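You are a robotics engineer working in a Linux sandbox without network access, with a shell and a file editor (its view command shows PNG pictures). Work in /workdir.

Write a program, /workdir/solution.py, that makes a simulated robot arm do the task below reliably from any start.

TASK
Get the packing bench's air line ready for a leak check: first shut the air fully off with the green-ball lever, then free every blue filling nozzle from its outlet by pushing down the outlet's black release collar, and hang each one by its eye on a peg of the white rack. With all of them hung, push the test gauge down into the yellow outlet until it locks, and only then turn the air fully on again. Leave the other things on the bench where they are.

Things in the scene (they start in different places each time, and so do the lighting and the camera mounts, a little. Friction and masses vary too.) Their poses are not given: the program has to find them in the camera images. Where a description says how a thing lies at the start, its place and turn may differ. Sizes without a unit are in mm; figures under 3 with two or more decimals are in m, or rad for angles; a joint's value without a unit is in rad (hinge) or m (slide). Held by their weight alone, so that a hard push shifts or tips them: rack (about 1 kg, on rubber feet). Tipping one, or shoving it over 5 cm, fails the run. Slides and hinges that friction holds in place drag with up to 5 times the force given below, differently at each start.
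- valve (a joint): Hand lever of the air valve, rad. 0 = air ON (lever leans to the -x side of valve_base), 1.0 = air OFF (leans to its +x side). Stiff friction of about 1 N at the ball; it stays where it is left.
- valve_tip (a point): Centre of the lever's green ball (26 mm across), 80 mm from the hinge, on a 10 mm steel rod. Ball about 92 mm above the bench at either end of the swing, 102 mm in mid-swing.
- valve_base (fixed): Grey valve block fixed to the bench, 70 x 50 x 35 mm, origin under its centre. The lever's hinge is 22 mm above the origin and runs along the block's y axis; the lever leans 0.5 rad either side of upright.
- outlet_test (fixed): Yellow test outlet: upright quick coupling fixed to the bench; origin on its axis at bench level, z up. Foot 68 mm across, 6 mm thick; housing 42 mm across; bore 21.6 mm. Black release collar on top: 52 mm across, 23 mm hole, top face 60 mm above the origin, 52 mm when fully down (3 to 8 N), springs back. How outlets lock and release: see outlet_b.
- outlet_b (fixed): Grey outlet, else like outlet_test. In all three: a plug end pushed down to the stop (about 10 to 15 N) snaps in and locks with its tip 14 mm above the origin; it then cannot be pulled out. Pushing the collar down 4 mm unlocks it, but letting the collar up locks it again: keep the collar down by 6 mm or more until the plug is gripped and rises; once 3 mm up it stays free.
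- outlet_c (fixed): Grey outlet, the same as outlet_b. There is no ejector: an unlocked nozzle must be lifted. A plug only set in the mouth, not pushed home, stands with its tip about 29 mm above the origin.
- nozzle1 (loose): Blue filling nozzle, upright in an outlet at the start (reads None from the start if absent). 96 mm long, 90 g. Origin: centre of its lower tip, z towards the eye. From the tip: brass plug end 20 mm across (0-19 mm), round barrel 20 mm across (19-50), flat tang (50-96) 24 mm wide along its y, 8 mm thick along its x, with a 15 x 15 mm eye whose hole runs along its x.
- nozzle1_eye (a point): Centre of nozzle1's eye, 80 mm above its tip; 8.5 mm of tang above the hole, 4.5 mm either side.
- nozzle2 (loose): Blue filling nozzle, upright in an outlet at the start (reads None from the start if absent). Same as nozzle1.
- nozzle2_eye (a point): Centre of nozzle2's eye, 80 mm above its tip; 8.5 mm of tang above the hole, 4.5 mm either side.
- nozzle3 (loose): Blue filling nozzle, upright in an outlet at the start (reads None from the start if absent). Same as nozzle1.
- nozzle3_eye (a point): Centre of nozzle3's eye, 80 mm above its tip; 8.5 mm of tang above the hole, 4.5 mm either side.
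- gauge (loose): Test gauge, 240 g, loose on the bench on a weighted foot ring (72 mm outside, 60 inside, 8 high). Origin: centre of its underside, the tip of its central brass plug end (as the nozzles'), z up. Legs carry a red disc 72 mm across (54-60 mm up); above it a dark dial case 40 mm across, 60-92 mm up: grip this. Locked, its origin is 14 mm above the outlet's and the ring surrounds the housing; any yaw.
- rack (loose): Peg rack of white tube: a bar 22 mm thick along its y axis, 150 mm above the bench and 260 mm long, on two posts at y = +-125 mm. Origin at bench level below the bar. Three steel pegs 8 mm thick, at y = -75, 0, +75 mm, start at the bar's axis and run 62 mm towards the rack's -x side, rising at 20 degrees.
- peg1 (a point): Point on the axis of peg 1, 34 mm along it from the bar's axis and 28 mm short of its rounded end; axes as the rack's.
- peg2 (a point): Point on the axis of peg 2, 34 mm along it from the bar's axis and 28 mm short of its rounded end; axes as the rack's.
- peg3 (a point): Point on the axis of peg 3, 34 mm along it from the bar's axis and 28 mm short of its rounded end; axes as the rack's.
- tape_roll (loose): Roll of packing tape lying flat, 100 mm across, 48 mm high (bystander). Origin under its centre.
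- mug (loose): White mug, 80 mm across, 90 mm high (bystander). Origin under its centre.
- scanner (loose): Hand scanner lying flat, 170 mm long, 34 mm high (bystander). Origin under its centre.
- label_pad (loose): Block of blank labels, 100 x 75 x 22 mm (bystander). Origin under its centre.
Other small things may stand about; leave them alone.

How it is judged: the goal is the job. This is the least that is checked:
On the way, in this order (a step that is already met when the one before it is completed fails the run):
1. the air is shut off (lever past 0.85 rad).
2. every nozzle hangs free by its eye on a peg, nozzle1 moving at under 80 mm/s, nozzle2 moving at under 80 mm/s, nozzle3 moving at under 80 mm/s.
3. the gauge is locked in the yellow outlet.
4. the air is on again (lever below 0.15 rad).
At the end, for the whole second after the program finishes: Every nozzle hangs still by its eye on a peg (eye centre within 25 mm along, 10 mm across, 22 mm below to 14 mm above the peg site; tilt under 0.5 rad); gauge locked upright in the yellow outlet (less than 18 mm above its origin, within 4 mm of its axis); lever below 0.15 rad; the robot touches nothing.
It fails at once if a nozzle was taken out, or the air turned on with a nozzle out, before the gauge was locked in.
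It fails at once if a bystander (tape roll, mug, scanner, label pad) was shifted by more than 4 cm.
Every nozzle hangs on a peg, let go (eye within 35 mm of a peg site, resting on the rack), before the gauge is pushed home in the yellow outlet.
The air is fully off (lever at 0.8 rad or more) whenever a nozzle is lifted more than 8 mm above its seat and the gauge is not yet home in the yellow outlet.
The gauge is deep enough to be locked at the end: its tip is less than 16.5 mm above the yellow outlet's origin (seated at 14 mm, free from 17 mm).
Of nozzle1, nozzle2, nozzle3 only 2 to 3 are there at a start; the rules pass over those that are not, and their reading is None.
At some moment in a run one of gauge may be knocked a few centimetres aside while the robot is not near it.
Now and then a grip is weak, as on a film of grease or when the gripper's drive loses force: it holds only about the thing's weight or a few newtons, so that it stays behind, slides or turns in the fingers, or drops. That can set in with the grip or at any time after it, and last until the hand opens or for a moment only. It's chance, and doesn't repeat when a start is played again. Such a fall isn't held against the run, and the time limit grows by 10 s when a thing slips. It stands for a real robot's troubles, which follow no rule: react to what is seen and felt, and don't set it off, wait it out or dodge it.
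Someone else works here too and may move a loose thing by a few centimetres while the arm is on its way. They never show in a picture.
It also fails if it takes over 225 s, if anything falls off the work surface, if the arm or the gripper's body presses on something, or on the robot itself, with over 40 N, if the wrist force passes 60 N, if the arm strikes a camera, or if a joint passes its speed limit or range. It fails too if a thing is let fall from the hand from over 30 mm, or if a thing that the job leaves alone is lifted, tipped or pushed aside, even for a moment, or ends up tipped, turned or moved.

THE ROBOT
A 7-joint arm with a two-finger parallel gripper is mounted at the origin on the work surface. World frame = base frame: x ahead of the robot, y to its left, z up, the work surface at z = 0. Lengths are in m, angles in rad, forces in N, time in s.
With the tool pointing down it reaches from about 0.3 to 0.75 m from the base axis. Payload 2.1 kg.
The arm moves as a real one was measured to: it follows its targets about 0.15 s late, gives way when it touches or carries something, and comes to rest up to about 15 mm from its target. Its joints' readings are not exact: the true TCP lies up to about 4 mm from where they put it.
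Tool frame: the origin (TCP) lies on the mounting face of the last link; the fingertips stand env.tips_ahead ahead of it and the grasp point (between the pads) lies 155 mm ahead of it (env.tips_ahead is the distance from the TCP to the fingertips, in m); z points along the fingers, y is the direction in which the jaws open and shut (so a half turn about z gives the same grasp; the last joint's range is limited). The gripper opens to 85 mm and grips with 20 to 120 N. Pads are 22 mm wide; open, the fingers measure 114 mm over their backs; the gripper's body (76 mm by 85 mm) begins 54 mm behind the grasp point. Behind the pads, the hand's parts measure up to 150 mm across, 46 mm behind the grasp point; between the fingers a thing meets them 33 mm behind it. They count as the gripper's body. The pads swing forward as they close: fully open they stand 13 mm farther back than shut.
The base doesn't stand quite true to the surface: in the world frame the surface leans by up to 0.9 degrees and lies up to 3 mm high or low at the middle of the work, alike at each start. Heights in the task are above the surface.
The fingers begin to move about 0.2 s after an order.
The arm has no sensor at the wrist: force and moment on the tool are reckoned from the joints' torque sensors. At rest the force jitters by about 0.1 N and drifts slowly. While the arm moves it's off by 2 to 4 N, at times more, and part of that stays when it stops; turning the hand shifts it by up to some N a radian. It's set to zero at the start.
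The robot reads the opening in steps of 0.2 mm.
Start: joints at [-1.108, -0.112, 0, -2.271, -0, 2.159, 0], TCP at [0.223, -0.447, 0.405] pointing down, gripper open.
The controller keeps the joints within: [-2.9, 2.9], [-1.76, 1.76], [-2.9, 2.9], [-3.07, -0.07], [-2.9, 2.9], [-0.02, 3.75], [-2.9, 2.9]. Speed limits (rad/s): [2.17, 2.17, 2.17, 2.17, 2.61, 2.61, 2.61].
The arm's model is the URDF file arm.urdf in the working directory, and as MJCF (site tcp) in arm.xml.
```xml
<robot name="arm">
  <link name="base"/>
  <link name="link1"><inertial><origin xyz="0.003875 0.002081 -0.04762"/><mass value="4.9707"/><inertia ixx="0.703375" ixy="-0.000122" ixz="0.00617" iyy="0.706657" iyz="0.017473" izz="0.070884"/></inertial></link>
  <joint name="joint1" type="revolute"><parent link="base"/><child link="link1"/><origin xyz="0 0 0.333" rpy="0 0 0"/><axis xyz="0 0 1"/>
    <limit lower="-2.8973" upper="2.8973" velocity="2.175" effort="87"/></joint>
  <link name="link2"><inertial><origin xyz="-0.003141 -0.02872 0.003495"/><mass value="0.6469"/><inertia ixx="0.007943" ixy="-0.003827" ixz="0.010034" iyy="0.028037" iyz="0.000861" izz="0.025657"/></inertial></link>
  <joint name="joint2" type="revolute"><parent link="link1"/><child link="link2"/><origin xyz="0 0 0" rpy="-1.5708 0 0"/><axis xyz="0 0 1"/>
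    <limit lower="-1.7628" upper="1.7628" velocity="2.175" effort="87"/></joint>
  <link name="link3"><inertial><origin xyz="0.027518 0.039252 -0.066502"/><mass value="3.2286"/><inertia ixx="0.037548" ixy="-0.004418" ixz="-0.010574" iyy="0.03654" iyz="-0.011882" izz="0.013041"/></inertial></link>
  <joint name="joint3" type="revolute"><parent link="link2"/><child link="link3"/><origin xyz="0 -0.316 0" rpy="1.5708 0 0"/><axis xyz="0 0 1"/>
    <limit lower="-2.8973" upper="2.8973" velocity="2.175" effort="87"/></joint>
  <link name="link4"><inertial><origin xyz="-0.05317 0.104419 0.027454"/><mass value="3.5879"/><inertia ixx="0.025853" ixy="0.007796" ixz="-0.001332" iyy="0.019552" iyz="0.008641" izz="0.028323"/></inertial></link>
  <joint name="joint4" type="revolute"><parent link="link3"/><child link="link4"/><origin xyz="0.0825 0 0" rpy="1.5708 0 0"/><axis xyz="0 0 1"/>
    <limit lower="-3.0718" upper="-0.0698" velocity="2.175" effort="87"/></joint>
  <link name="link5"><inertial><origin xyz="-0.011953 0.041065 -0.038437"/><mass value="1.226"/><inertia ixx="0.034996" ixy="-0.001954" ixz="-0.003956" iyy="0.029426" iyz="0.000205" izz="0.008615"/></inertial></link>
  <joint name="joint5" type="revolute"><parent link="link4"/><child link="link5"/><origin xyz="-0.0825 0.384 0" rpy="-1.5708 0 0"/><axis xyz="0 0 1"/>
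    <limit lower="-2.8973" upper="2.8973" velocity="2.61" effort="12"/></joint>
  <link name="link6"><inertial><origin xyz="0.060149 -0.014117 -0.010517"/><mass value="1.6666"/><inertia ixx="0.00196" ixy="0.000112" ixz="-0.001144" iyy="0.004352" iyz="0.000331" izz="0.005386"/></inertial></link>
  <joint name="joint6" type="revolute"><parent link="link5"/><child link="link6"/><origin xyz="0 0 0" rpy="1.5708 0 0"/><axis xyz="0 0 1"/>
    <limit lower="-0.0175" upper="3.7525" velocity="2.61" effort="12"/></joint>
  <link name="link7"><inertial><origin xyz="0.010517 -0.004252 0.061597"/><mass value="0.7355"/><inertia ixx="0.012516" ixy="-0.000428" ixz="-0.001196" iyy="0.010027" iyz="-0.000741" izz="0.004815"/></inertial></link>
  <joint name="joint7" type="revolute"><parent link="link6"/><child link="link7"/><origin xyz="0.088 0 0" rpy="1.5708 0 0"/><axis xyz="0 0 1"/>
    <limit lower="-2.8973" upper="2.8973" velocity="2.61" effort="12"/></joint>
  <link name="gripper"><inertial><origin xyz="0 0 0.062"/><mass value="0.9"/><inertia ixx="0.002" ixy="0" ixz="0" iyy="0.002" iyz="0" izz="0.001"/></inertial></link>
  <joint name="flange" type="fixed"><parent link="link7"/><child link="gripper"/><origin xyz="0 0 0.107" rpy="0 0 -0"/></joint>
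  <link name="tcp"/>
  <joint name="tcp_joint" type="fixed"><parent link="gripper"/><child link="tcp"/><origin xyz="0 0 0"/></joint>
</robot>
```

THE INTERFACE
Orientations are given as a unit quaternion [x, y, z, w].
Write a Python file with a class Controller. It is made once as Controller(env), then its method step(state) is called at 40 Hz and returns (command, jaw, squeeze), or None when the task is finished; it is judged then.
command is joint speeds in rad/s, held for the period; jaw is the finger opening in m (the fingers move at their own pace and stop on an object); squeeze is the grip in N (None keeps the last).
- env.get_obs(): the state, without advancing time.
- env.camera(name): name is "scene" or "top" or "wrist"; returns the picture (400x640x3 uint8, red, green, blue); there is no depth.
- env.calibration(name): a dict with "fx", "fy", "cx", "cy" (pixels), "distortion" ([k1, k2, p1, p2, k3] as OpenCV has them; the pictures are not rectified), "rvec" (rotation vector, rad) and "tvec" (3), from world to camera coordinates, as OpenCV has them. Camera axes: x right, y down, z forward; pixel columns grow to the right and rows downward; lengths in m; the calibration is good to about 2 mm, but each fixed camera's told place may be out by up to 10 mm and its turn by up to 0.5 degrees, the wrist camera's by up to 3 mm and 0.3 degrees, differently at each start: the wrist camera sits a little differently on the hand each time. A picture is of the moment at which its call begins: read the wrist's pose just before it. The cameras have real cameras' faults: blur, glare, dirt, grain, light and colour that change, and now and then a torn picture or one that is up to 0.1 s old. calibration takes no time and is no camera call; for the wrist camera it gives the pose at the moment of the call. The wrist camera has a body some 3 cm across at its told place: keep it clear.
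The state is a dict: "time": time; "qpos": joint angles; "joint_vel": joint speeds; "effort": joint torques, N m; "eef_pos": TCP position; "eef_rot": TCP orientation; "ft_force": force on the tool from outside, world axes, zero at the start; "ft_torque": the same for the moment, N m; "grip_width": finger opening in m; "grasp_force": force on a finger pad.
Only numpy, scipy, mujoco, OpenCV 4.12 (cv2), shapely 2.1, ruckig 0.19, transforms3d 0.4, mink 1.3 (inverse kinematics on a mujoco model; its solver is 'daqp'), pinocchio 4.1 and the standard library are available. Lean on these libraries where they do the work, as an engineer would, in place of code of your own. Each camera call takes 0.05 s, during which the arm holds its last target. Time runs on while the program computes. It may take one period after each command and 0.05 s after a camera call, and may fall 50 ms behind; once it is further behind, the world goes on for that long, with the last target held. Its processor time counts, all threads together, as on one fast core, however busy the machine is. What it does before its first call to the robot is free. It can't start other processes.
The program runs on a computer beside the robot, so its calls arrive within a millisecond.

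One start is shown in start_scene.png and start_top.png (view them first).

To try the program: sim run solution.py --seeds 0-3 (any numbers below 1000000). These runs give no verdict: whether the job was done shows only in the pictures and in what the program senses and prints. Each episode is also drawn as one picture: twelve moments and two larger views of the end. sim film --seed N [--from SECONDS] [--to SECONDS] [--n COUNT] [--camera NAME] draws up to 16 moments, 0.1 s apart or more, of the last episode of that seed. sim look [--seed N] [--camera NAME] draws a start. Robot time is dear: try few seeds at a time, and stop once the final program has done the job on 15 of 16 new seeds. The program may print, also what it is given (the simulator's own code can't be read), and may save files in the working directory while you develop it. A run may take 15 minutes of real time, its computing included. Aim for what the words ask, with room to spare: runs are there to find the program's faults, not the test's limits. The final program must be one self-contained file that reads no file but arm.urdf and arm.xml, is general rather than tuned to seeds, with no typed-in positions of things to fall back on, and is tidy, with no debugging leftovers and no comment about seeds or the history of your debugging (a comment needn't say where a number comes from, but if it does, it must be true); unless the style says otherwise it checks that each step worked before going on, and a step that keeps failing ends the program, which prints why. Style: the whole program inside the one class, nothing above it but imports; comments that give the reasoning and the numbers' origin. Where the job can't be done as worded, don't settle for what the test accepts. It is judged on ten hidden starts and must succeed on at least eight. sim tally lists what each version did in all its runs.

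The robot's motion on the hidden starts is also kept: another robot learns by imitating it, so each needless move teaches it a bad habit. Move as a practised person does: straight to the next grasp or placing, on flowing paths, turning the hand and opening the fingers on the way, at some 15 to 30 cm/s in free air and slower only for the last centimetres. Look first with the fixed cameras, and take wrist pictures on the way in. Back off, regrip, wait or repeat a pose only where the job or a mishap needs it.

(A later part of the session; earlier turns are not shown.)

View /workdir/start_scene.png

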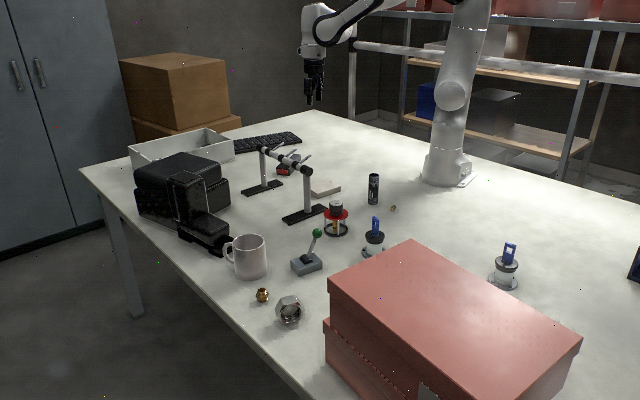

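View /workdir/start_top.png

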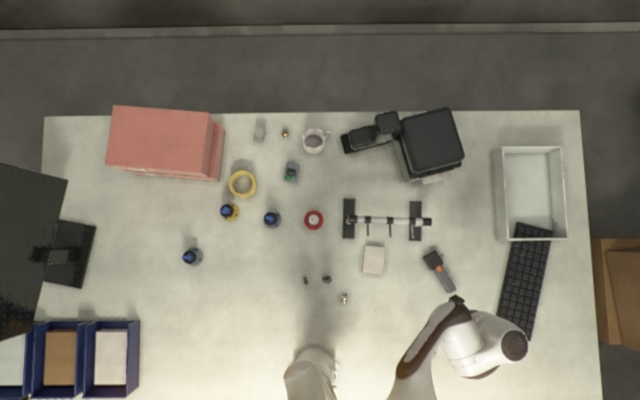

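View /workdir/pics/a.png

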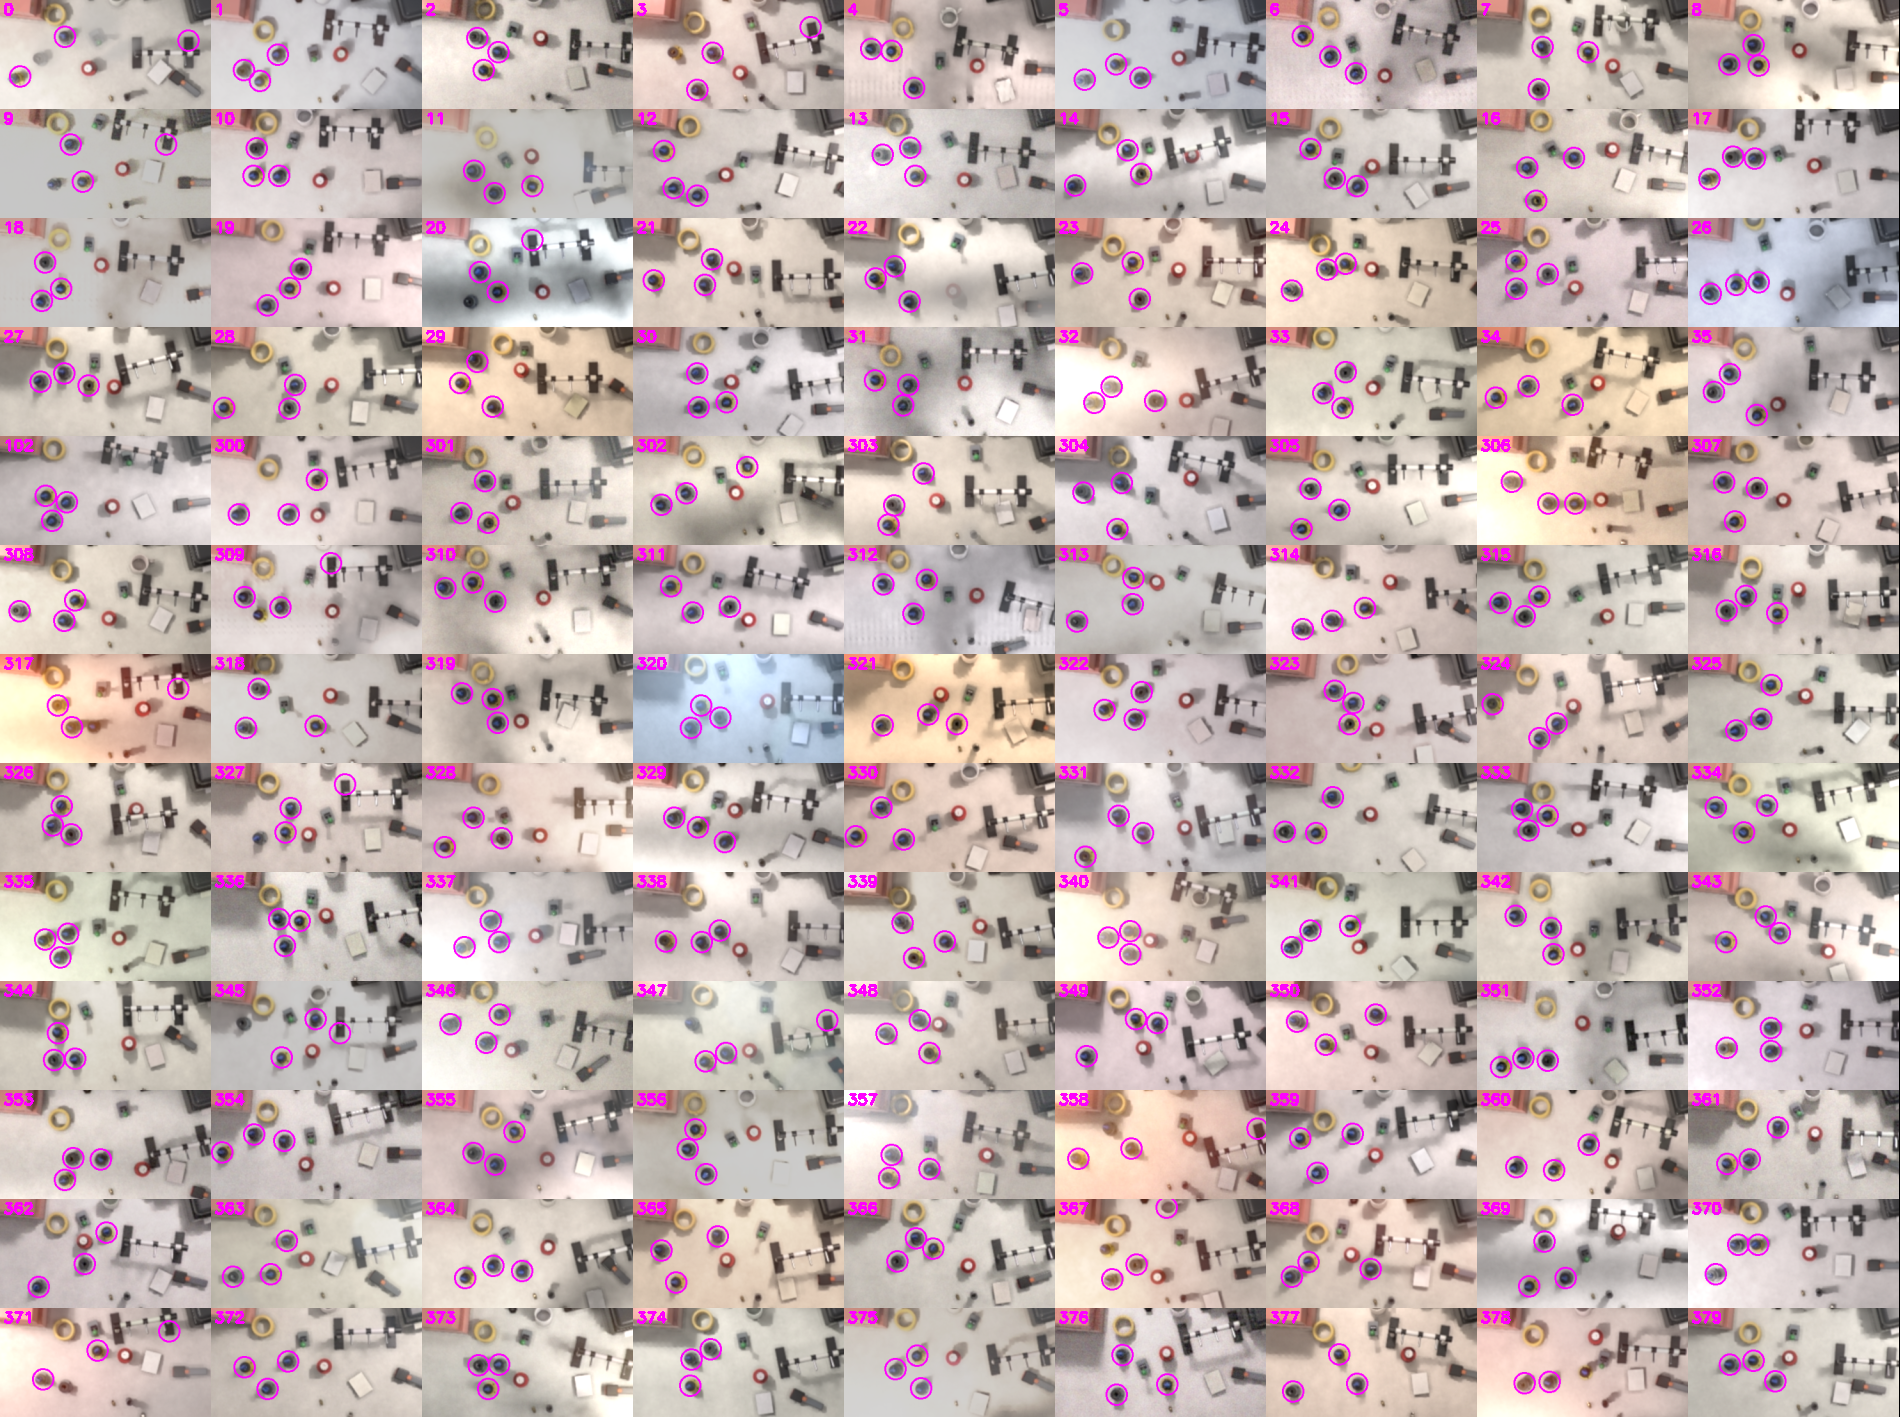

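```bash
cd /workdir && sed -n 1,620p solution.py
```

```bash
cd /workdir && cat dev/t21.py dev/t19.py dev/t9.py dev/off.py dev/surv.py dev/ed.py; cat data/final.txt | tail -40
```

```text
from types import SimpleNamespace as Record

import cv2
import mujoco
import numpy as np
from scipy.spatial.transform import Rotation


class Controller:
    """Air off, nozzles onto the rack, gauge into the yellow outlet, air on.

    The job is one generator that yields once per control period. The top camera finds things
    roughly; on the way in, their outlines are fitted to wrist pictures and filtered. Motion is a
    sum of overlapping smooth strokes, so corners round off and corrections blend in.

    A hand pose is (x, y, z, yaw, pitch, roll) of the point between the shut fingertips, with all
    angles zero when the hand points down and its camera is on the robot's side. Shapes are
    written in mm; everything else is in m, rad, N and s.
    """

    class Failure(Exception):
        """A step kept failing, or cannot be done safely."""

    class Slip(Exception):
        """The held thing has left the fingers."""

    PERIOD = 0.025
    TRIES = 4
    CRUISE = 0.27
    DOWN = np.diag([1., -1., -1.])

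    # The arm as fitted to a recording of free moves: joint and Cartesian springs and dampers
    # towards the target, dry friction and a steady torque in each joint, and a dead time.
    JOINT_K, JOINT_D = np.diag([40., 30, 50, 25, 35, 25, 10]), np.diag([4., 6, 5, 5, 3, 2, 1])
    TOOL_K, TOOL_D = np.diag([750.] * 3 + [15.] * 3), np.diag([37.] * 3 + [2.] * 3)
    FRICTION = np.array([.9, 1.3, .7, 1., .9, .9, .48])
    BIAS = np.array([0, -.7, -.1, .42, 0, -.19, .08])
    LAG = 0.1
    MOVED = [0, 1, 3, 4, 5, 6]  # joint 3 stays at zero, which keeps the elbow up

    # Paints of a shape's parts. HIDE only covers others; the rest have an RGB weighting in which
    # they are brighter than their surroundings.
    HIDE, WHITE, DARK, STEEL, SLATE, BLUE, RED, GREEN, YELLOW = range(1, 10)
    TINT = {WHITE: (.33, .34, .33), DARK: (-.33, -.34, -.33), STEEL: (-.33, -.34, -.33), SLATE: (-1.5, 0, 1.5),
            BLUE: (-.6, -.4, 1), RED: (1, -.5, -.5), GREEN: (-.6, 1, -.4), YELLOW: (.5, .5, -1)}

    # Directions in which the hand may be told to yield.
    FIRM, UPRIGHT, LEVEL, ALL_WAYS = np.eye(3)[:0], np.eye(3)[2:], np.eye(3)[:2], np.eye(3)

    PEG_RISE = np.radians(20)
    PEG_AXIS = np.array([-np.cos(PEG_RISE), 0, np.sin(PEG_RISE)])
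    EYE = np.array([0, 0, .080])
    SEATS = (0.014, 0.027)  # height of a plug's tip when locked, and as measured when only set in the mouth
    ON_SIDE = np.array([[0., 0, -1], [0, 1, 0], [1, 0, 0]])  # turns a nozzle or the gauge to lie with its tip along x

    def __init__(self, env):
        self.env = env
        cv2.setNumThreads(1)
        self.model = mujoco.MjModel.from_xml_path('arm.xml')
        self.data = mujoco.MjData(self.model)
        self.tip = np.array([0, 0, env.tips_ahead])
        self.state = self.target = None
        self.jaw, self.squeeze = 0.085, 20.
        self.strokes, self.arrival, self.lead = [], 0., 0.
        self.integral, self.anti_friction = np.zeros(7), np.zeros(7)
        self.push, self.push_now = np.zeros(3), np.zeros(3)
        self.soft = self.FIRM
        self.force = np.zeros(3)
        self.mount, self.lens = np.zeros(3), np.zeros(6)
        self.things, self.held, self.fallen, self.hung = [], None, None, []
        self.make_shapes()
        self.make_plan_grid()
        self.job = self.run()

    def step(self, state):
        self.state = state
        self.force += 0.35 * (state['ft_force'] - self.force)
        try:
            if self.held and state['grip_width'] < 0.005:
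                self.held = None
                self.job.throw(self.Slip())
            else:
                next(self.job)
        except StopIteration:
            return None
        except self.Failure as why:
            print(f'Stopped at {self.now:.1f} s: {why}')
            return None
        return self.track(), self.jaw, self.squeeze

    def say(self, text):
        print(f'{self.now:5.1f} s  {text}')

    # ---------------------------------------------------------------- the job

    def run(self):
        self.target = self.state['qpos'].copy()
        self.solved = self.target.copy()
        self.last = self.state
        self.base = self.pose()
        self.survey()
        yield from self.find_camera_mount()
        yield from self.turn_valve(1.)
        x, y, _ = (self.gauge.p - self.rack.p) @ self.rack.R
        if -0.115 < x < 0.04 and abs(y) < 0.125:
            self.say('the gauge stands where the nozzles must pass: moving it aside')
            yield from self.move_gauge(lambda: self.set_gauge_down(self.spot_free_place()))
        while self.full_outlets():
            outlet = min(self.full_outlets(), key=lambda o: np.linalg.norm(o.p - self.goal[:3]))
            yield from self.move_nozzle(outlet)
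        yield from self.move_gauge(self.plug_gauge)
        yield from self.turn_valve(0.)
        yield from self.wait_until(self.arrival + self.LAG)
        self.say('done')

    def full_outlets(self):
        return [outlet for outlet in self.outlets if outlet.full]

    # ---------------------------------------------------------------- the valve

    def turn_valve(self, angle):
        """Grip the ball and lead it along its arc to the stop."""
        ball = self.lever
        for _ in range(self.TRIES):
            self.jaw, self.squeeze = 0.044, 25.
            best_lean = self.roomy_turn([(0, 0, roll) for roll in (0, .2, -.2, .4, -.4)], ball,
                                        lambda lean: [self.at_ball(a, lean) for a in (0, .5, 1)])
            if not (yield from self.close_in(ball, lambda: self.at_ball(ball.angle, best_lean(), 0.036))):
                raise self.Failure('the wrist camera does not show the green ball')
            lean = best_lean()
            yield from self.descend(ball, lambda: self.at_ball(ball.angle, lean))
            yield from self.wait_until(self.arrival - 0.2)
            hinge = ball.p - self.swing(ball.angle)
            if (yield from self.close_on(0.025)):
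                yield from self.lead_ball(angle, lean)
            yield from self.let_go(0.044)
            self.stroke(self.at_ball(ball.angle, lean, 0.065), 0.16)
            yield from self.wait(0.25)
            self.blur(ball, 0.02, 0)
            if (yield from self.retry(lambda: self.look(ball))):
                ball.angle = self.lever_angle(ball.p - hinge)
                if abs(ball.angle - angle) < 0.1:
                    self.say(f'air {"off" if angle else "on"}, lever at {ball.angle:.2f} rad')
                    return
            self.say('the lever is not at its stop')
        raise self.Failure('the lever would not go to its stop')

    def lead_ball(self, angle, lean):
        """Swing the gripped ball, aiming a little past the stop: the arm is soft and lags under the drag."""
        ball, hinge = self.lever, self.lever.p - self.swing(self.lever.angle)
        sign, axes, rest = np.sign(angle - ball.angle), self.turn(ball.yaw).T, self.force.copy()
        start, middle, end = (self.at_ball(a, lean) for a in np.linspace(ball.angle, angle + 0.08 * sign, 3))
        in_hand = lambda: self.lever_angle(ball.p + self.pose()[:3] - start[:3] - hinge)

        def stopped():
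            left, drag = sign * (angle - in_hand()), sign * (rest - self.force) @ axes[0]
            return left < 0.005 or left < 0.08 and self.speed() < 0.004 or drag > 14 or self.state['grip_width'] < 0.015
        self.soft = axes[1:]
        self.stroke(end, 0.11, bulge=(middle - (start + end) / 2)[2])
        yield from self.wait_for(stopped, self.arrival - self.now + 0.5)
        ball.angle = in_hand()
        ball.p = hinge + self.swing(ball.angle)
        self.relax()

    def swing(self, angle):
        """From the valve's origin to its ball."""
        return self.turn(self.lever.yaw) @ self.ball_at(angle) / 1000

    def lever_angle(self, swing):
        return float(np.clip(0.5 + np.arcsin(np.clip(swing @ self.turn(self.lever.yaw)[:, 0] / 0.08, -1, 1)), 0, 1))

    def at_ball(self, angle, lean, back=0.):
        """Hand pose with the fingertips 12 mm past the ball's centre when the lever is at this angle."""
        centre = self.lever.p - self.swing(self.lever.angle) + self.swing(angle)
        return self.backed(np.r_[centre, np.add(lean, (self.lever.yaw, 0, 0))], back - 0.012)

    # ---------------------------------------------------------------- the nozzles

    def move_nozzle(self, outlet):
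        """Hang an outlet's nozzle. One that slides or falls is stood in the outlet and gripped afresh."""
        # Filled from the far side, hung nozzles do not hide the rack; two of them get the outer pegs.
        pegs = (-0.075, 0., 0.075) if len(self.hung) + len(self.full_outlets()) > 2 else (-0.075, 0.075)
        peg = next(peg for peg in pegs if peg not in self.hung)
        for _ in range(2 * self.TRIES):
            try:
                if not outlet.full:
                    if outlet.doubtful:
                        self.say('no third nozzle after all')
                        return
                    if (yield from self.pick_up(self.FALLEN_NOZZLE)):
                        yield from self.stand_nozzle(outlet)
                elif (yield from self.free_nozzle(outlet, peg)):
                    if (yield from self.check_hold()) > 0.005:
                        self.say('the nozzle slides in the fingers: putting it back')
                        self.brake()
                        yield from self.stand_nozzle(outlet)
                    else:
                        yield from self.hang_nozzle(peg)
            except self.Slip:
                self.say('the nozzle slipped')
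                outlet.full, outlet.seats = self.hand_within(0.03, outlet.p), self.SEATS
                self.blur(outlet, 0, 0.7)
                yield from self.recoil(0.042)
            if not outlet.full and self.hand_within(0.07, self.peg_point(peg, 0.034)):
                if (yield from self.retry(lambda: self.hangs_on(peg), 8)):
                    self.hung.append(peg)
                    self.say('nozzle hung')
                    return
        raise self.Failure('a nozzle could not be hung')

    def free_nozzle(self, outlet, peg):
        """Press the collar with the fingertips astride the tang, shut them on its edges, set off for the peg.

        Gripping the edges leaves the eye open between the fingers, ready to be threaded.
        """
        self.jaw, self.squeeze = 0.034, 30.
        yaw = lambda: self.yaw(outlet.R) if outlet.seen else np.clip(self.goal[3], -0.5, 0.9)
        above = lambda height: np.r_[outlet.p + outlet.R[:, 2] * height, yaw(), 0, 0]
        if not (yield from self.close_in(outlet, lambda: above(outlet.seat + 0.115))):
            self.say('the wrist camera shows no nozzle in the outlet')
            outlet.full = False
            return False
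        yield from self.descend(outlet, lambda: above(outlet.seat + 0.039))
        rest = self.force[2]
        if (yield from self.wait_for(lambda: self.force[2] - rest > 12, self.arrival - self.now - 0.3)):
            self.say('the fingers met something above the collar')
            self.relax()
            self.blur(outlet, 0.005, 0.5)
            return False
        if outlet.seat < 0.02:
            # The collar's spring takes up to 8 N; more than that at a standstill means it is fully down.
            self.soft, self.push[2] = self.UPRIGHT, -10
            yield from self.wait_until(self.arrival + 0.1)
            if not (yield from self.wait_for(lambda: self.force[2] - rest > 8 and self.speed() < 0.003, 0.6)):
                self.push[2] = -16
                yield from self.wait(0.3)
        else:
            yield from self.wait_until(self.arrival)
        outlet.full = yield from self.close_on(0.024)
        if outlet.full:
            # With the collar down, 38 mm of the nozzle stick out past the fingertips.
            self.held = Record(shape=self.NOZZLE, R=self.DOWN, p=self.tip + (0, 0, 0.038))
            outlet.doubtful = False
            self.relax()
            self.soft = self.LEVEL
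            self.stroke(np.r_[outlet.p + outlet.R[:, 2] * 0.125, self.goal[3:]], 0.12)
            if (yield from self.unless(lambda: self.force[2] - rest < -10, self.lift_nozzle(outlet, peg))):
                return True
            self.say('the nozzle is still locked')
            outlet.full, outlet.seats = True, self.SEATS[:1]
        elif not outlet.doubtful:
            self.say('the fingers missed the tang')
            outlet.full = True
            self.blur(outlet, 0.005, 0.7)
        self.relax()
        yield from self.let_go(0.034)
        return False

    def lift_nozzle(self, outlet, peg):
        """While the nozzle rises: see how it is held, then blend into the way to the peg."""
        # Its depth in the fingers is known now, so this picture fixes its place across the pads,
        # which later pictures could not tell from a slide.
        clear = self.now + 0.55
        view = yield from self.wrist_view(bare=True)
        fit = yield from self.fit(view.from_tool, self.TANG, self.held.R, self.held.p,
                                  (.003, .001, .0003 if outlet.seat < 0.02 else .002, .01, .01, .01), (10, 6, 3, 2.5))
        if fit and fit.good > 0.2:
            self.held.R, self.held.p = fit.R, fit.p
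        yield from self.wait_until(clear)
        outlet.full = False
        yield from self.travel(self.over_peg(peg))
        yield from self.wait(0.35)
        self.soft = self.FIRM
        return True

    def hang_nozzle(self, peg):
        """Thread the eye onto the peg and let go, but only once a picture shows the peg through the eye."""
        for _ in range(self.TRIES):
            if not (yield from self.close_in(self.rack, lambda: self.over_peg(peg))):
                raise self.Failure('the wrist camera does not show the rack')
            rest = self.force.copy()
            bumped = lambda: np.linalg.norm(self.force - rest) > 7
            if (yield from self.unless(bumped, self.thread_eye(peg))):
                yield from self.let_go(0.042)
                self.stroke(self.goal + (0, 0, 0.085, 0, 0, 0), 0.18)
                yield from self.wait(0.4)
                return
            self.say('the eye is not on the peg: backing off')
            self.relax()
            back = 0.1 + (self.pose()[:3] - self.rack.p) @ self.rack.R[:, 0]
            self.stroke(self.goal + np.r_[max(back, 0) * self.rack.R @ self.PEG_AXIS, 0, 0, 0], 0.1)
            self.blur(self.rack, 0.02, 0.08)
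            yield from self.wait_until(self.arrival - 0.2)
        raise self.Failure('the eye would not go over the peg')

    def thread_eye(self, peg):
        """Come down before the peg and slide onto it.

        The nozzle leans with the peg's rise, which opens the eye's play from 3 to 6 mm.
        """
        before = lambda: self.on_peg(peg, 0.088, 0.26)
        yield from self.descend(self.rack, before, 0.12)
        yield from self.wait_until(self.arrival - 0.65)
< truncated lines 304-337 >
...      axis = self.held.R[:, 2]
        bare = (self.tip - self.held.p) @ axis - 0.011 * abs(axis[0])
        yield from self.lower_into(outlet, max(0.031, 0.063 - bare), self.yaw_for(outlet.p, outlet))
        yield from self.wait_for(lambda: self.speed() < 0.004, 0.5)
        self.relax()
        yield from self.let_go(0.04)
        self.stroke(self.backed(self.goal, 0.08), 0.14)
        outlet.full, outlet.seat, outlet.seats = True, self.SEATS[1], self.SEATS
        self.blur(outlet, 0, 0.7)
        yield from self.wait_until(self.arrival - 0.3)

    # ---------------------------------------------------------------- the gauge

    def move_gauge(self, deliver):
        """Take the gauge and deliver it. If it has toppled, it is first stood up in the open."""
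        gauge, standing = self.gauge, True
        for _ in range(2 * self.TRIES):
            try:
                if standing:
                    if (yield from self.take_gauge()) and (yield from deliver()):
                        return
                    standing = gauge.seen
                elif (yield from self.pick_up(self.FALLEN_GAUGE)):
                    standing = yield from self.set_gauge_down(self.spot_free_place())
                else:
                    gauge.p = np.r_[self.fallen.p[:2], self.bench_height(self.fallen.p)]
                    standing = not self.fallen.seen
            except self.Slip:
                self.say('the gauge slipped')
                if self.hand_within(0.01, self.test_outlet.p):
                    gauge.p = self.test_outlet.p + (0, 0, 0.024)
                standing = self.hand_within(0.03, gauge.p)
                yield from self.recoil(0.062)
        raise self.Failure('the gauge could not be put in its place')

    def take_gauge(self):
        """Grip the dial case from above, or aslant where the rack is in the way."""
        gauge = self.gauge
        gauge.seen = False
        self.blur(gauge, 0.02, 0)  # it may have been knocked aside
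        self.jaw, self.squeeze = 0.062, 60.
        at = lambda turn, back=0.: self.backed(np.r_[gauge.p + gauge.R[:, 2] * 0.079, turn], back - 0.012)
        hover = lambda turn: at(turn, 0.05 + 0.07 * abs(np.sin(turn[1])))
        turns = [(yaw, pitch, 0) for pitch in (0, -.3, .3, -.6, -.85, -1.05) for yaw in (0, .2, -.2, .4, -.4, .8, -.8)]
        best_turn = self.roomy_turn(turns, gauge, lambda turn: [hover(turn), at(turn)])
        if not (yield from self.close_in(gauge, lambda: hover(best_turn()))):
            self.say('the gauge no longer stands there')
            return False
        turn = best_turn()
        yield from self.descend(gauge, lambda: at(turn))
        rest = self.force.copy()
        bumped = yield from self.wait_for(lambda: np.linalg.norm(self.force - rest) > 8, self.arrival - self.now - 0.2)
        if bumped or not (yield from self.close_on(0.039)):
            self.say('the fingers missed the gauge')
            self.relax()
            yield from self.let_go(0.062)
            self.stroke(hover(turn), 0.12)
            return False
        R, p = self.in_tool(self.turn(turn[0]), gauge.p)
        self.held = Record(shape=self.HELD_GAUGE, R=R, p=p * (1, 0, 1))
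        self.push[2] = 2.4  # its weight
        if not self.hand_within(0.01, self.test_outlet.p):
            self.stroke(hover(turn), 0.12)
            yield from self.wait_until(self.arrival - 0.5)
        return True

    def plug_gauge(self):
        """Push the held gauge home in the yellow outlet; false if it had to be set down for a better grip."""
        outlet = self.test_outlet
        if not self.hand_within(0.01, outlet.p):
            yaw = self.yaw_for(outlet.p, outlet)
            yield from self.travel(self.carrying(np.zeros(3), outlet.p + (0, 0, 0.088), yaw))
            yield from self.wait(0.1)
            if (yield from self.check_hold()) > 0.007:
                self.say('the gauge slides in the fingers: setting it down')
                self.brake()
                yield from self.set_gauge_down(self.gauge.p)
                return False
            yield from self.lower_into(outlet, 0.012, yaw)
            yield from self.wait_until(self.arrival - 0.05)
        # It snaps in at 10 to 15 N, and then stands at 14 mm instead of 29.
        for push in (15, 22, 30):
            self.soft, self.push[2] = self.ALL_WAYS, -push
            yield from self.wait(0.4)
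            yield from self.wait_for(lambda: self.speed() < 0.003, 1.)
            yield from self.check_hold()
            if self.plug_height(outlet) < 0.02:
                self.say(f'gauge locked at {self.plug_height(outlet) * 1000:.0f} mm')
                self.relax()
                yield from self.release_gauge(outlet.p + (0, 0, 0.014))
                return True
        raise self.Failure('the gauge would not lock in the yellow outlet')

    def set_gauge_down(self, place):
        yaw = self.yaw_for(place, self.gauge)
        yield from self.set_down(lambda rise: self.carrying(np.zeros(3), place + (0, 0, rise), yaw))
        yield from self.release_gauge(place)
        return True

    def release_gauge(self, place):
        yield from self.let_go(0.058)
        self.gauge.p = place
        self.stroke(self.backed(self.goal, 0.045), 0.16)
        yield from self.wait(0.3)

    # ---------------------------------------------------------------- fallen things

    def pick_up(self, kind):
        """Find a thing lying on its side and grip it, leaning over its top so that the hand can stand it up."""
        place = yield from self.find(kind)
        thing = self.fallen = self.add_thing(f'fallen {kind.name}', place, 0, 1.5, kind.tip[2], kind=kind)
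        self.covariance[thing.index, thing.index][2, 2] += 0.01 ** 2  # it may lie on something
        opening, bearing = kind.width + 0.018, self.bearing(place)
        self.jaw, self.squeeze = opening, 60.
        above = lambda: np.r_[thing.p[:2], self.floor(np.r_[thing.p, bearing, 0, 0][None]) + kind.grip, bearing, 0, 0]
        if not (yield from self.close_in(thing, above)):
            self.say(f'the wrist camera shows no {thing.name}')
            return False
        # The camera goes over its top if it can, to be uppermost once it stands. A grip a little
        # askew will do, as the fingers roll a round thing straight.
        yaws = bearing + (self.yaw(thing.R) - bearing + np.array([np.pi, 0])) % (2 * np.pi) - np.pi
        grips = [(yaw + askew, -side * lean, side) for leans in ((0.6, 0.35), kind.other_leans)
                 for yaw, side in zip(yaws, (1, -1)) for lean in leans for askew in (0, 0.2, -0.2)]
        at = lambda grip, back=0.: self.backed(np.r_[thing.p + (0, 0, kind.grip), grip[:2], 0], back)
        yaw, pitch, side = grip = self.roomy_turn(grips, thing, lambda grip: [at(grip, 0.1), at(grip)])()
        yield from self.close_in(thing, lambda: at(grip, 0.1))
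        yield from self.descend(thing, lambda: at(grip))
        yield from self.wait_until(self.arrival - 0.5)
        self.soft, rest = self.UPRIGHT, self.force[2]
        if (yield from self.wait_for(lambda: self.force[2] - rest > 8, self.arrival - self.now)):
            self.relax()
        if not (yield from self.close_on(kind.width)):
            self.say(f'the fingers missed the {thing.name}')
            yield from self.recoil(opening)
            return False
        R, p = self.in_tool(self.turn(yaw) * (side, side, 1), thing.p)
        self.held = Record(shape=kind.held, R=R @ thing.roll, p=p * (1, 0, 1) + R @ kind.tip)
        self.soft, height = self.FIRM, self.pose()[2] - thing.p[2]
        self.stroke(self.backed(self.goal, 0.1), 0.12)
        yield from self.wait_until(self.arrival - 0.4)
        if side * pitch < -0.3:
            yield from self.check_hold()
            return True

        self.say('no room to lean over it: laying it down in the open')
        thing.p = self.spot_free_place()
        leaning = lambda heading: [at((self.bearing(thing.p) + heading, -0.6))]
        heading = self.roomy_turn((1.6, -1.6, 1., -1., 2.2, -2.2), thing, leaning)()
        yaw = self.bearing(thing.p) + heading - (side < 0) * np.copysign(np.pi, heading)
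        yield from self.set_down(lambda rise: np.r_[thing.p + (0, 0, height + rise), yaw, pitch, 0])
        yield from self.recoil(opening)
        return False

    def find(self, kind):
        """Draw the arm back for the top camera to find a strayed thing; swing aside if it still hides it."""
        bearing = self.bearing(self.goal)
        for swing in (0, -0.7, 0.7):
            yield from self.travel(np.r_[self.turn(bearing + swing)[:2, 0] * 0.35, 0.22, bearing + swing, 0, 0])
            yield from self.wait_until(self.arrival + self.LAG)
            place, strength = self.spot_strayed(self.top_view(), kind)
            if strength > 0.05:
                return place
        raise self.Failure(f'the top camera does not show where the {kind.name} went')

    # ---------------------------------------------------------------- shared steps

    def close_in(self, thing, goal):
        """Travel to goal(), steering by pictures of the thing; false if they do not show it.

        Returns as the hand starts to slow down, so that the next stroke can take over.
        """
        yield from self.travel(goal())
        self.blur(thing, 0.0015, 0.004)
        seen = missed = due = glance = 0
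        while missed < 6:
            left = self.arrival - self.now
            if seen >= 2 and left < 0.62:
                to_go = np.abs(self.goal - self.reference(np.array([self.now + 0.2]))[0])
                if left < 0.45 and to_go[:2].max() < 0.003 and to_go[3:].max() < 0.06:
                    return True
            elif self.now >= due and (left < 0.62 or left < 1.7 and self.in_sight(thing)):
                due = self.now + 0.22
                if (yield from self.look(thing)):
                    seen += 1
                    if np.abs(goal() - self.goal)[4:].max() > 0.25:
                        yield from self.travel(goal())
                    self.stroke(goal(), 0.15, least=max(0.4, self.arrival - self.now - 0.35))
                elif left < 0.62:
                    missed += 1
                continue
            elif self.now >= max(due, glance):
                glance = self.now + 0.3
                yield from self.glance_round(thing)
            yield
        return seen > 0

    def glance_round(self, target):
        """Use a spare moment on the way: the rack if the hand will need room beside it, or a nozzle still to come."""
        beside = [self.rack] * int(np.linalg.norm((target.p - self.rack.p)[:2]) < 0.27)
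        for thing in beside + [outlet for outlet in self.full_outlets() if not outlet.seen]:
            if thing is not target and self.in_sight(thing):
                yield from self.look(thing)
                return

    def descend(self, thing, goal, speed=0.09):
        """Start the last stretch to goal(), and trim it by one more picture."""
        self.stroke(goal(), speed)
        yield from self.wait(0.15)
        if (yield from self.look(thing)):
            self.stroke(goal(), least=0.5)

    def lower_into(self, outlet, depth, yaw):
        """Lower the held plug's tip into an outlet's mouth. If it lands on the collar, try round about."""
        over = lambda height, aside=(0, 0): self.carrying(np.zeros(3), outlet.p + outlet.R @ (*aside, height), yaw)
        if not (yield from self.close_in(outlet, lambda: over(0.088))) and not outlet.seen:
            raise self.Failure(f'the wrist camera does not show the {outlet.name}')
        yield from self.check_hold()
        self.stroke(over(0.088), least=0.35)
        for aside in 0.0035 * np.array([(0, 0), (1, 0), (-1, 0), (0, 1), (0, -1), (1, 1), (-1, -1), (1, -1), (-1, 1)]):
            if aside.any():
                self.say('the plug landed on the collar')
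                self.relax()
                self.soft = self.FIRM
                self.stroke(over(0.072, aside), 0.05)
                yield from self.wait_until(self.arrival)
            self.stroke(over(depth, aside), 0.05)
            rest, end = self.force[2], self.arrival + 0.3
            reached = lambda height: self.wait_for(
                lambda: self.plug_height(outlet) < height or self.force[2] - rest > 9, end - self.now)
            yield from reached(0.062)
            self.soft = self.LEVEL  # from here the mouth guides it
            yield from reached(depth + 0.006)
            if self.plug_height(outlet) < max(0.046, depth + 0.006):
                return
        raise self.Failure(f'the plug would not enter the {outlet.name}')

    def set_down(self, at):
        """Carry the held thing to at(0), and lower it until the bench is felt."""
        yield from self.travel(at(0.03))
        yield from self.wait_until(self.arrival - 0.45)
        yield from self.check_hold()
        self.stroke(at(-0.006), 0.05)
        yield from self.wait(0.3)
        rest = self.force[2]
        yield from self.wait_for(lambda: self.force[2] - rest > 4, self.arrival - self.now + 0.2)
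        self.relax()

    def yaw_for(self, place, thing):
        """The hand's yaw for standing the held thing at a place, with as little turning as there is room for.

        A slanted hand keeps its turn to the arm, and never leans out over the bench's unsurveyed far side.
        """
        at = lambda yaw, height=0.: self.carrying(np.zeros(3), place + (0, 0, height), yaw)
        swing = self.bearing(place) - self.bearing(self.goal)
        first = self.goal[3] + swing * (abs(at(0)[4]) > 0.1)
        yaws = [first + 0.4 * k for k in sorted(range(-10, 11), key=abs)]
        inward = [yaw for yaw in yaws if self.turn(*at(yaw)[3:])[:2, 2] @ place[:2] < 0.1]
        return self.roomy_turn(inward, thing, lambda yaw: [at(yaw, 0.088), at(yaw, 0.014)])()

    def plug_height(self, outlet):
        R, p = self.tool()
        return (p + R @ self.held.p - outlet.p)[2]

    def carrying(self, point, place, yaw, tilt=0.):
        """Hand pose that puts a point of the held thing at a place, the thing tilted this much from upright."""
        up = self.DOWN @ self.held.R[:, 2]
        angles = yaw, tilt - np.arctan2(up[0], up[2]), 0
        offset = self.held.p + self.held.R @ point - self.tip
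        return np.r_[place - self.turn(*angles) @ self.DOWN @ offset, angles]

    def backed(self, pose, distance):
        """The pose, drawn back along the fingers."""
        return np.r_[pose[:3] + self.turn(*pose[3:])[:, 2] * distance, pose[3:]]

    def hand_within(self, distance, place):
        return np.linalg.norm(self.pose()[:2] - place[:2]) < distance

    def close_on(self, width):
        """Shut the fingers; true if they stop on something of about this width."""
        def stopped():
            gap = self.state['grip_width'] - width
            return gap < -0.008 or gap < 0.004 and self.state['grasp_force'] > 0.6 * self.squeeze
        self.jaw = 0.
        yield from self.wait(0.25)
```

```text
from t19 import *
np.set_printoptions(precision=2,suppress=True,linewidth=220)
def alls():
    for n in range(36):c,d=start(n);yield n,c,d['top'][0]
    for n in [102]+list(range(300,380)):yield (n,*look(n))
def shifted(g,r,a):
    return cv2.warpAffine(g,np.array([[1,0,r/3*np.cos(a)],[0,1,r/3*np.sin(a)]]),g.shape[::-1],flags=cv2.INTER_LINEAR|cv2.WARP_INVERSE_MAP,borderMode=cv2.BORDER_REPLICATE)
def outlets(c,top):
    ring=c.ring
    yellow = top.plan(top.yellow, 0.04)
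    tape, _ = c.peak(ring(yellow, 38, 50) - np.maximum(ring(yellow, 0, 24), ring(yellow, 58, 68)))
    block=c.lever.p-c.swing(0)
    free = c.in_reach & c.beyond(tape, 0.07) & c.beyond(c.gauge.p, 0.05) & c.beyond(block, 0.05)
    for y in (-0.125, 0, 0.125):free &= c.beyond(c.rack.p + y * c.rack.R[:, 1], 0.06)
    g=cv2.blur(top.plan(top.grey,.055),(2,2))
    inside=ring(g,8,22);dark=(ring(g,40,50)-inside).clip(0)
    A=np.arange(12)*np.pi/6
    steps=np.sort([shifted(g,42,a)-shifted(g,20,a) for a in A],0)
    sc=(steps/(.12+abs(steps))).mean(0)
    red=top.plan(top.red,.034);spot=cv2.dilate(ring(red,0,7)-ring(red,18,26),cv2.getStructuringElement(cv2.MORPH_ELLIPSE,(33,33)))/(dark+.1)
    s=(sc-PEN*spot)*free;o=[]
    for k in range(4):
        p,v=c.peak(s);ij=np.unravel_index(s.argmax(),s.shape);s=s*c.beyond(p,.06);o.append((p,v,sc[ij],spot[ij],dark[ij]))
    return o
PEN=1
if __name__=='__main__':
  L=[];M=[]
  for n,c,im in alls():
    o=outlets(c,c.first_top)
    miss=[t.p[:2] for t in c.outlets if min(np.linalg.norm(t.p[:2]-x[0]) for x in o[:3])>.03]
    M.append(o[2][1]-o[3][1])
    if M[-1]<.15 or miss:print(n,[np.array(x[1:]) for x in o[2:]],o[2][0],o[3][0],miss)
    p=c.first_top.plan(im,.05);p=np.clip(p*(190/np.median(p)),0,255).astype('u1')
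    for x in o[:3]:
        i,j=((x[0]-c.grid[0,0])/.003).astype(int);cv2.circle(p,(int(j),int(i)),16,(255,0,255),2)
    p=cv2.resize(p[::-1,::-1][40:210,50:380],None,fx=.64,fy=.64,interpolation=cv2.INTER_AREA);cv2.putText(p,str(n),(3,14),0,.5,(255,0,255),2);L.append(p)
  sheet(L,'pics/a.png',1900)
from t9 import *
d0=pickle.load(open('data/p/000.pkl','rb'))
def look(n):
    im=cv2.imread('data/l/%s.png'%n)[...,::-1].copy()
    env=Record(tips_ahead=.1734,camera=lambda k:im,calibration=lambda k:d0[k+'_cal'],get_obs=lambda:d0['st'])
    c=Controller(env);c.say=lambda t:0;c.state=d0['st'];c.survey();c.solved=c.state['qpos'].copy();c.base=c.pose();return c,im
if __name__=='__main__':
  L=[]
  for n in [102]+list(range(300,380)):
    c,im=look(n);r=c.rack;c.jaw=.044;g=c.gauge
    try:lean=c.roomy_turn([(0,0,r) for r in (0,.2,-.2,.4,-.4)],c.lever,lambda l:[c.at_ball(a,l) for a in(0,.5,1)])();room=min(c.clearance(c.at_ball(a,lean),c.obstacles(c.lever)) for a in(0,.5,1))
    except c.Failure:lean=None;room=0
    x,y,_=(g.p-c.rack.p)@c.rack.R;way=-.115<x<.04 and abs(y)<.125
    if not way:c.hung=[-.075,0,.075]
    c.jaw=.062
    at = lambda turn, back=0.: c.backed(np.r_[g.p + g.R[:, 2] * 0.079, turn], back - 0.012)
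    hover = lambda turn: at(turn, 0.05 + 0.07 * abs(np.sin(turn[1])))
    turns = [(yaw, pitch, 0) for pitch in (0, -.3, .3, -.6, -.85, -1.05) for yaw in (0,.2,-.2, .4, -.4, .8, -.8)]
    try:tu=c.roomy_turn(turns,g,lambda t:[hover(t),at(t)])()
    except c.Failure:tu=None
    if lean!=(0,0,0) or tu!=(0,0,0) or way:print(n,'lean',lean,'%.0f'%(room*1e3),'ball',(c.lever.p-r.p)@r.R*1e3,'yaw %.1f'%(c.lever.yaw-c.yaw(r.R)),'| gauge',way,tu,np.r_[x,y]*1e3)
    p=c.first_top.plan(im,.05);p=np.clip(p*(190/np.median(p)),0,255).astype('u1')
    for t in c.things:
        i,j=((t.p[:2]-c.grid[0,0])/.003).astype(int);cv2.circle(p,(int(j),int(i)),15,(0,0,255) if getattr(t,'full',0) else (255,0,255),1)
    p=cv2.resize(p[::-1,::-1][30:210,50:400],None,fx=.77,fy=.77,interpolation=cv2.INTER_AREA);cv2.putText(p,str(n),(3,14),0,.5,(255,0,255),2);L.append(p)
  sheet(L,'pics/a.png',1900)
import sys;sys.path[:0]=['dev','.']
import pickle,glob,numpy as np,cv2
from solution import *
from vis import sheet
np.set_printoptions(precision=0,suppress=True,linewidth=220)
def start(n):
    d=pickle.load(open('data/p/%03d.pkl'%n,'rb'));it={k:iter(d[k]*9) for k in('top','wrist','scene')}
    env=Record(tips_ahead=.1734,camera=lambda n:next(it[n]),calibration=lambda n:d[n+'_cal'],get_obs=lambda:d['st'])
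    c=Controller(env);c.say=lambda t:0;c.state=d['st'];c.survey();return c,d
if __name__=='__main__':
  L=[]
  for n in range(36):
    c,d=start(n);r=c.rack
    print(n,len(c.full_outlets()),'rack',r.p*1e3,'gauge',r.R.T@(c.gauge.p-r.p)*1e3,'ball',r.R.T@(c.lever.p-r.p)*1e3, 'r',[int(np.hypot(*t.p[:2])*1e3) for t in c.things])
    top=c.top_view();im=top.plan(d['top'][0],.05)[::-1,::-1];im=np.clip(im*(190/np.median(im)),0,255).astype('u1').copy()
    im=im[30:230,50:420].copy();cv2.putText(im,str(n),(3,18),0,.6,(255,0,255),2);L.append(im)
  print(-Rotation.from_rotvec(d['top_cal']['rvec']).as_matrix().T@d['top_cal']['tvec']*1e3,d['top_cal']['fx'],d['wrist_cal']['fx'])
  sheet(L,'pics/a.png',1850)
import sys;sys.path[:0]=['dev','.']
from load import *;from vis import sheet;import numpy as np
from solution import *
np.set_printoptions(precision=1,suppress=True,linewidth=220)
c=Controller(Record(tips_ahead=.1734))
def drain(g):
    try:
        while 1:next(g)
    except StopIteration as e:return e.value
def draw(v,f,z=3,pad=25,gain=200):
    im=cv2.resize(np.clip(v.image*(gain/v.bench),0,255).astype('u1'),None,fx=z,fy=z,interpolation=cv2.INTER_CUBIC)
    for u,h in zip(f.pixels,f.hit):cv2.circle(im,tuple(np.rint((u+.5)*z-.5).astype(int)),1,(0,255,0) if h>.4 else (255,0,0),-1)
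    lo=((f.pixels.min(0)-pad)*z).astype(int).clip(0);hi=((f.pixels.max(0)+pad)*z).astype(int)
    return im[lo[1]:hi[1],lo[0]:hi[0]]
eul=lambda R:np.degrees(Rotation.from_matrix(R).as_euler('ZYX'))
import sys,pickle,glob,time;sys.path.insert(0,'.')
from solution import *
np.set_printoptions(precision=2,suppress=True,linewidth=220)
for fn in sorted(glob.glob('data/p/*.pkl')):
    d=pickle.load(open(fn,'rb'));it={k:iter(d[k]*5) for k in('top','wrist','scene')}
    env=Record(tips_ahead=.1734,camera=lambda n:next(it[n]),calibration=lambda n:d[n+'_cal'],get_obs=lambda:d['st'])
    c=Controller(env);c.say=lambda t:0;t=time.time()
    for _ in range(8):c.step(d['st'])
    print(fn[-7:-4],'%.2f'%(time.time()-t),c.mount*1e3,*[(t.name[0]+'*'*getattr(t,'full',0)+str(np.r_[t.p[:2],[c.yaw(t.R)]*(t.name in('rack','valve'))])) for t in c.things])
class Ed:
    def __enter__(e): e.s=open('/workdir/solution.py').read(); return e
    def __exit__(e,t,*a):
        if t is None: open('/workdir/solution.py','w').write(e.s)
    def rep(e,a,b,n=1):
        assert e.s.count(a)==n,(e.s.count(a),a);e.s=e.s.replace(a,b)
    def between(e,a,b,new):
        assert e.s.count(a)==1,(e.s.count(a),a)
        i=e.s.index(a);j=e.s.index(b,i);e.s=e.s[:i]+new+e.s[j:]
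  printed:
      0.1 s  3 nozzles seen
      6.4 s  air off, lever at 1.00 rad
     16.1 s  nozzle hung
     26.6 s  nozzle hung
     37.4 s  nozzle hung
     45.3 s  gauge locked at 14 mm
     50.6 s  air on, lever at 0.00 rad
     51.1 s  done
seed 101: ran (50.83 s, 0.08 s of it while the program computed)
  peaks (forces smoothed over 0.04 s; joint_speed as a share of its limit): {'wrist_N': 18.93, 'joint_speed': 0.49}; upsets: ['gauge knocked at 25.8 s']
  printed:
      0.1 s  2 nozzles seen
      6.5 s  air off, lever at 0.98 rad
     17.6 s  nozzle hung
     23.9 s  the nozzle slipped
     34.8 s  nozzle hung
     43.2 s  gauge locked at 13 mm
     49.0 s  air on, lever at 0.00 rad
     49.5 s  done
seed 102: ran (1.67 s, 0.1 s of it while the program computed)
  peaks (forces smoothed over 0.04 s; joint_speed as a share of its limit): {'wrist_N': 0.06, 'joint_speed': 0.0}
  printed:
      0.1 s  3 nozzles seen
    Stopped at 0.4 s: the hand has no room at the lever
seed 103: ran (44.49 s, 0.09 s of it while the program computed)
  peaks (forces smoothed over 0.04 s; joint_speed as a share of its limit): {'wrist_N': 20.75, 'joint_speed': 0.57}; upsets: ['rack was moved 18 mm at 14.2 s', 'gauge knocked at 28.4 s']
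  printed:
      0.1 s  2 nozzles seen
      6.3 s  air off, lever at 1.00 rad
     17.6 s  nozzle hung
     30.0 s  nozzle hung
     37.8 s  gauge locked at 15 mm
     42.6 s  air on, lever at 0.01 rad
     43.2 s  done
seed 100 drawn, picture: /workdir/pics/film_65_100.png
seed 101 drawn, picture: /workdir/pics/film_65_101.png
seed 102 drawn, picture: /workdir/pics/film_65_102.png
seed 103 drawn, picture: /workdir/pics/film_65_103.png
4 run
```

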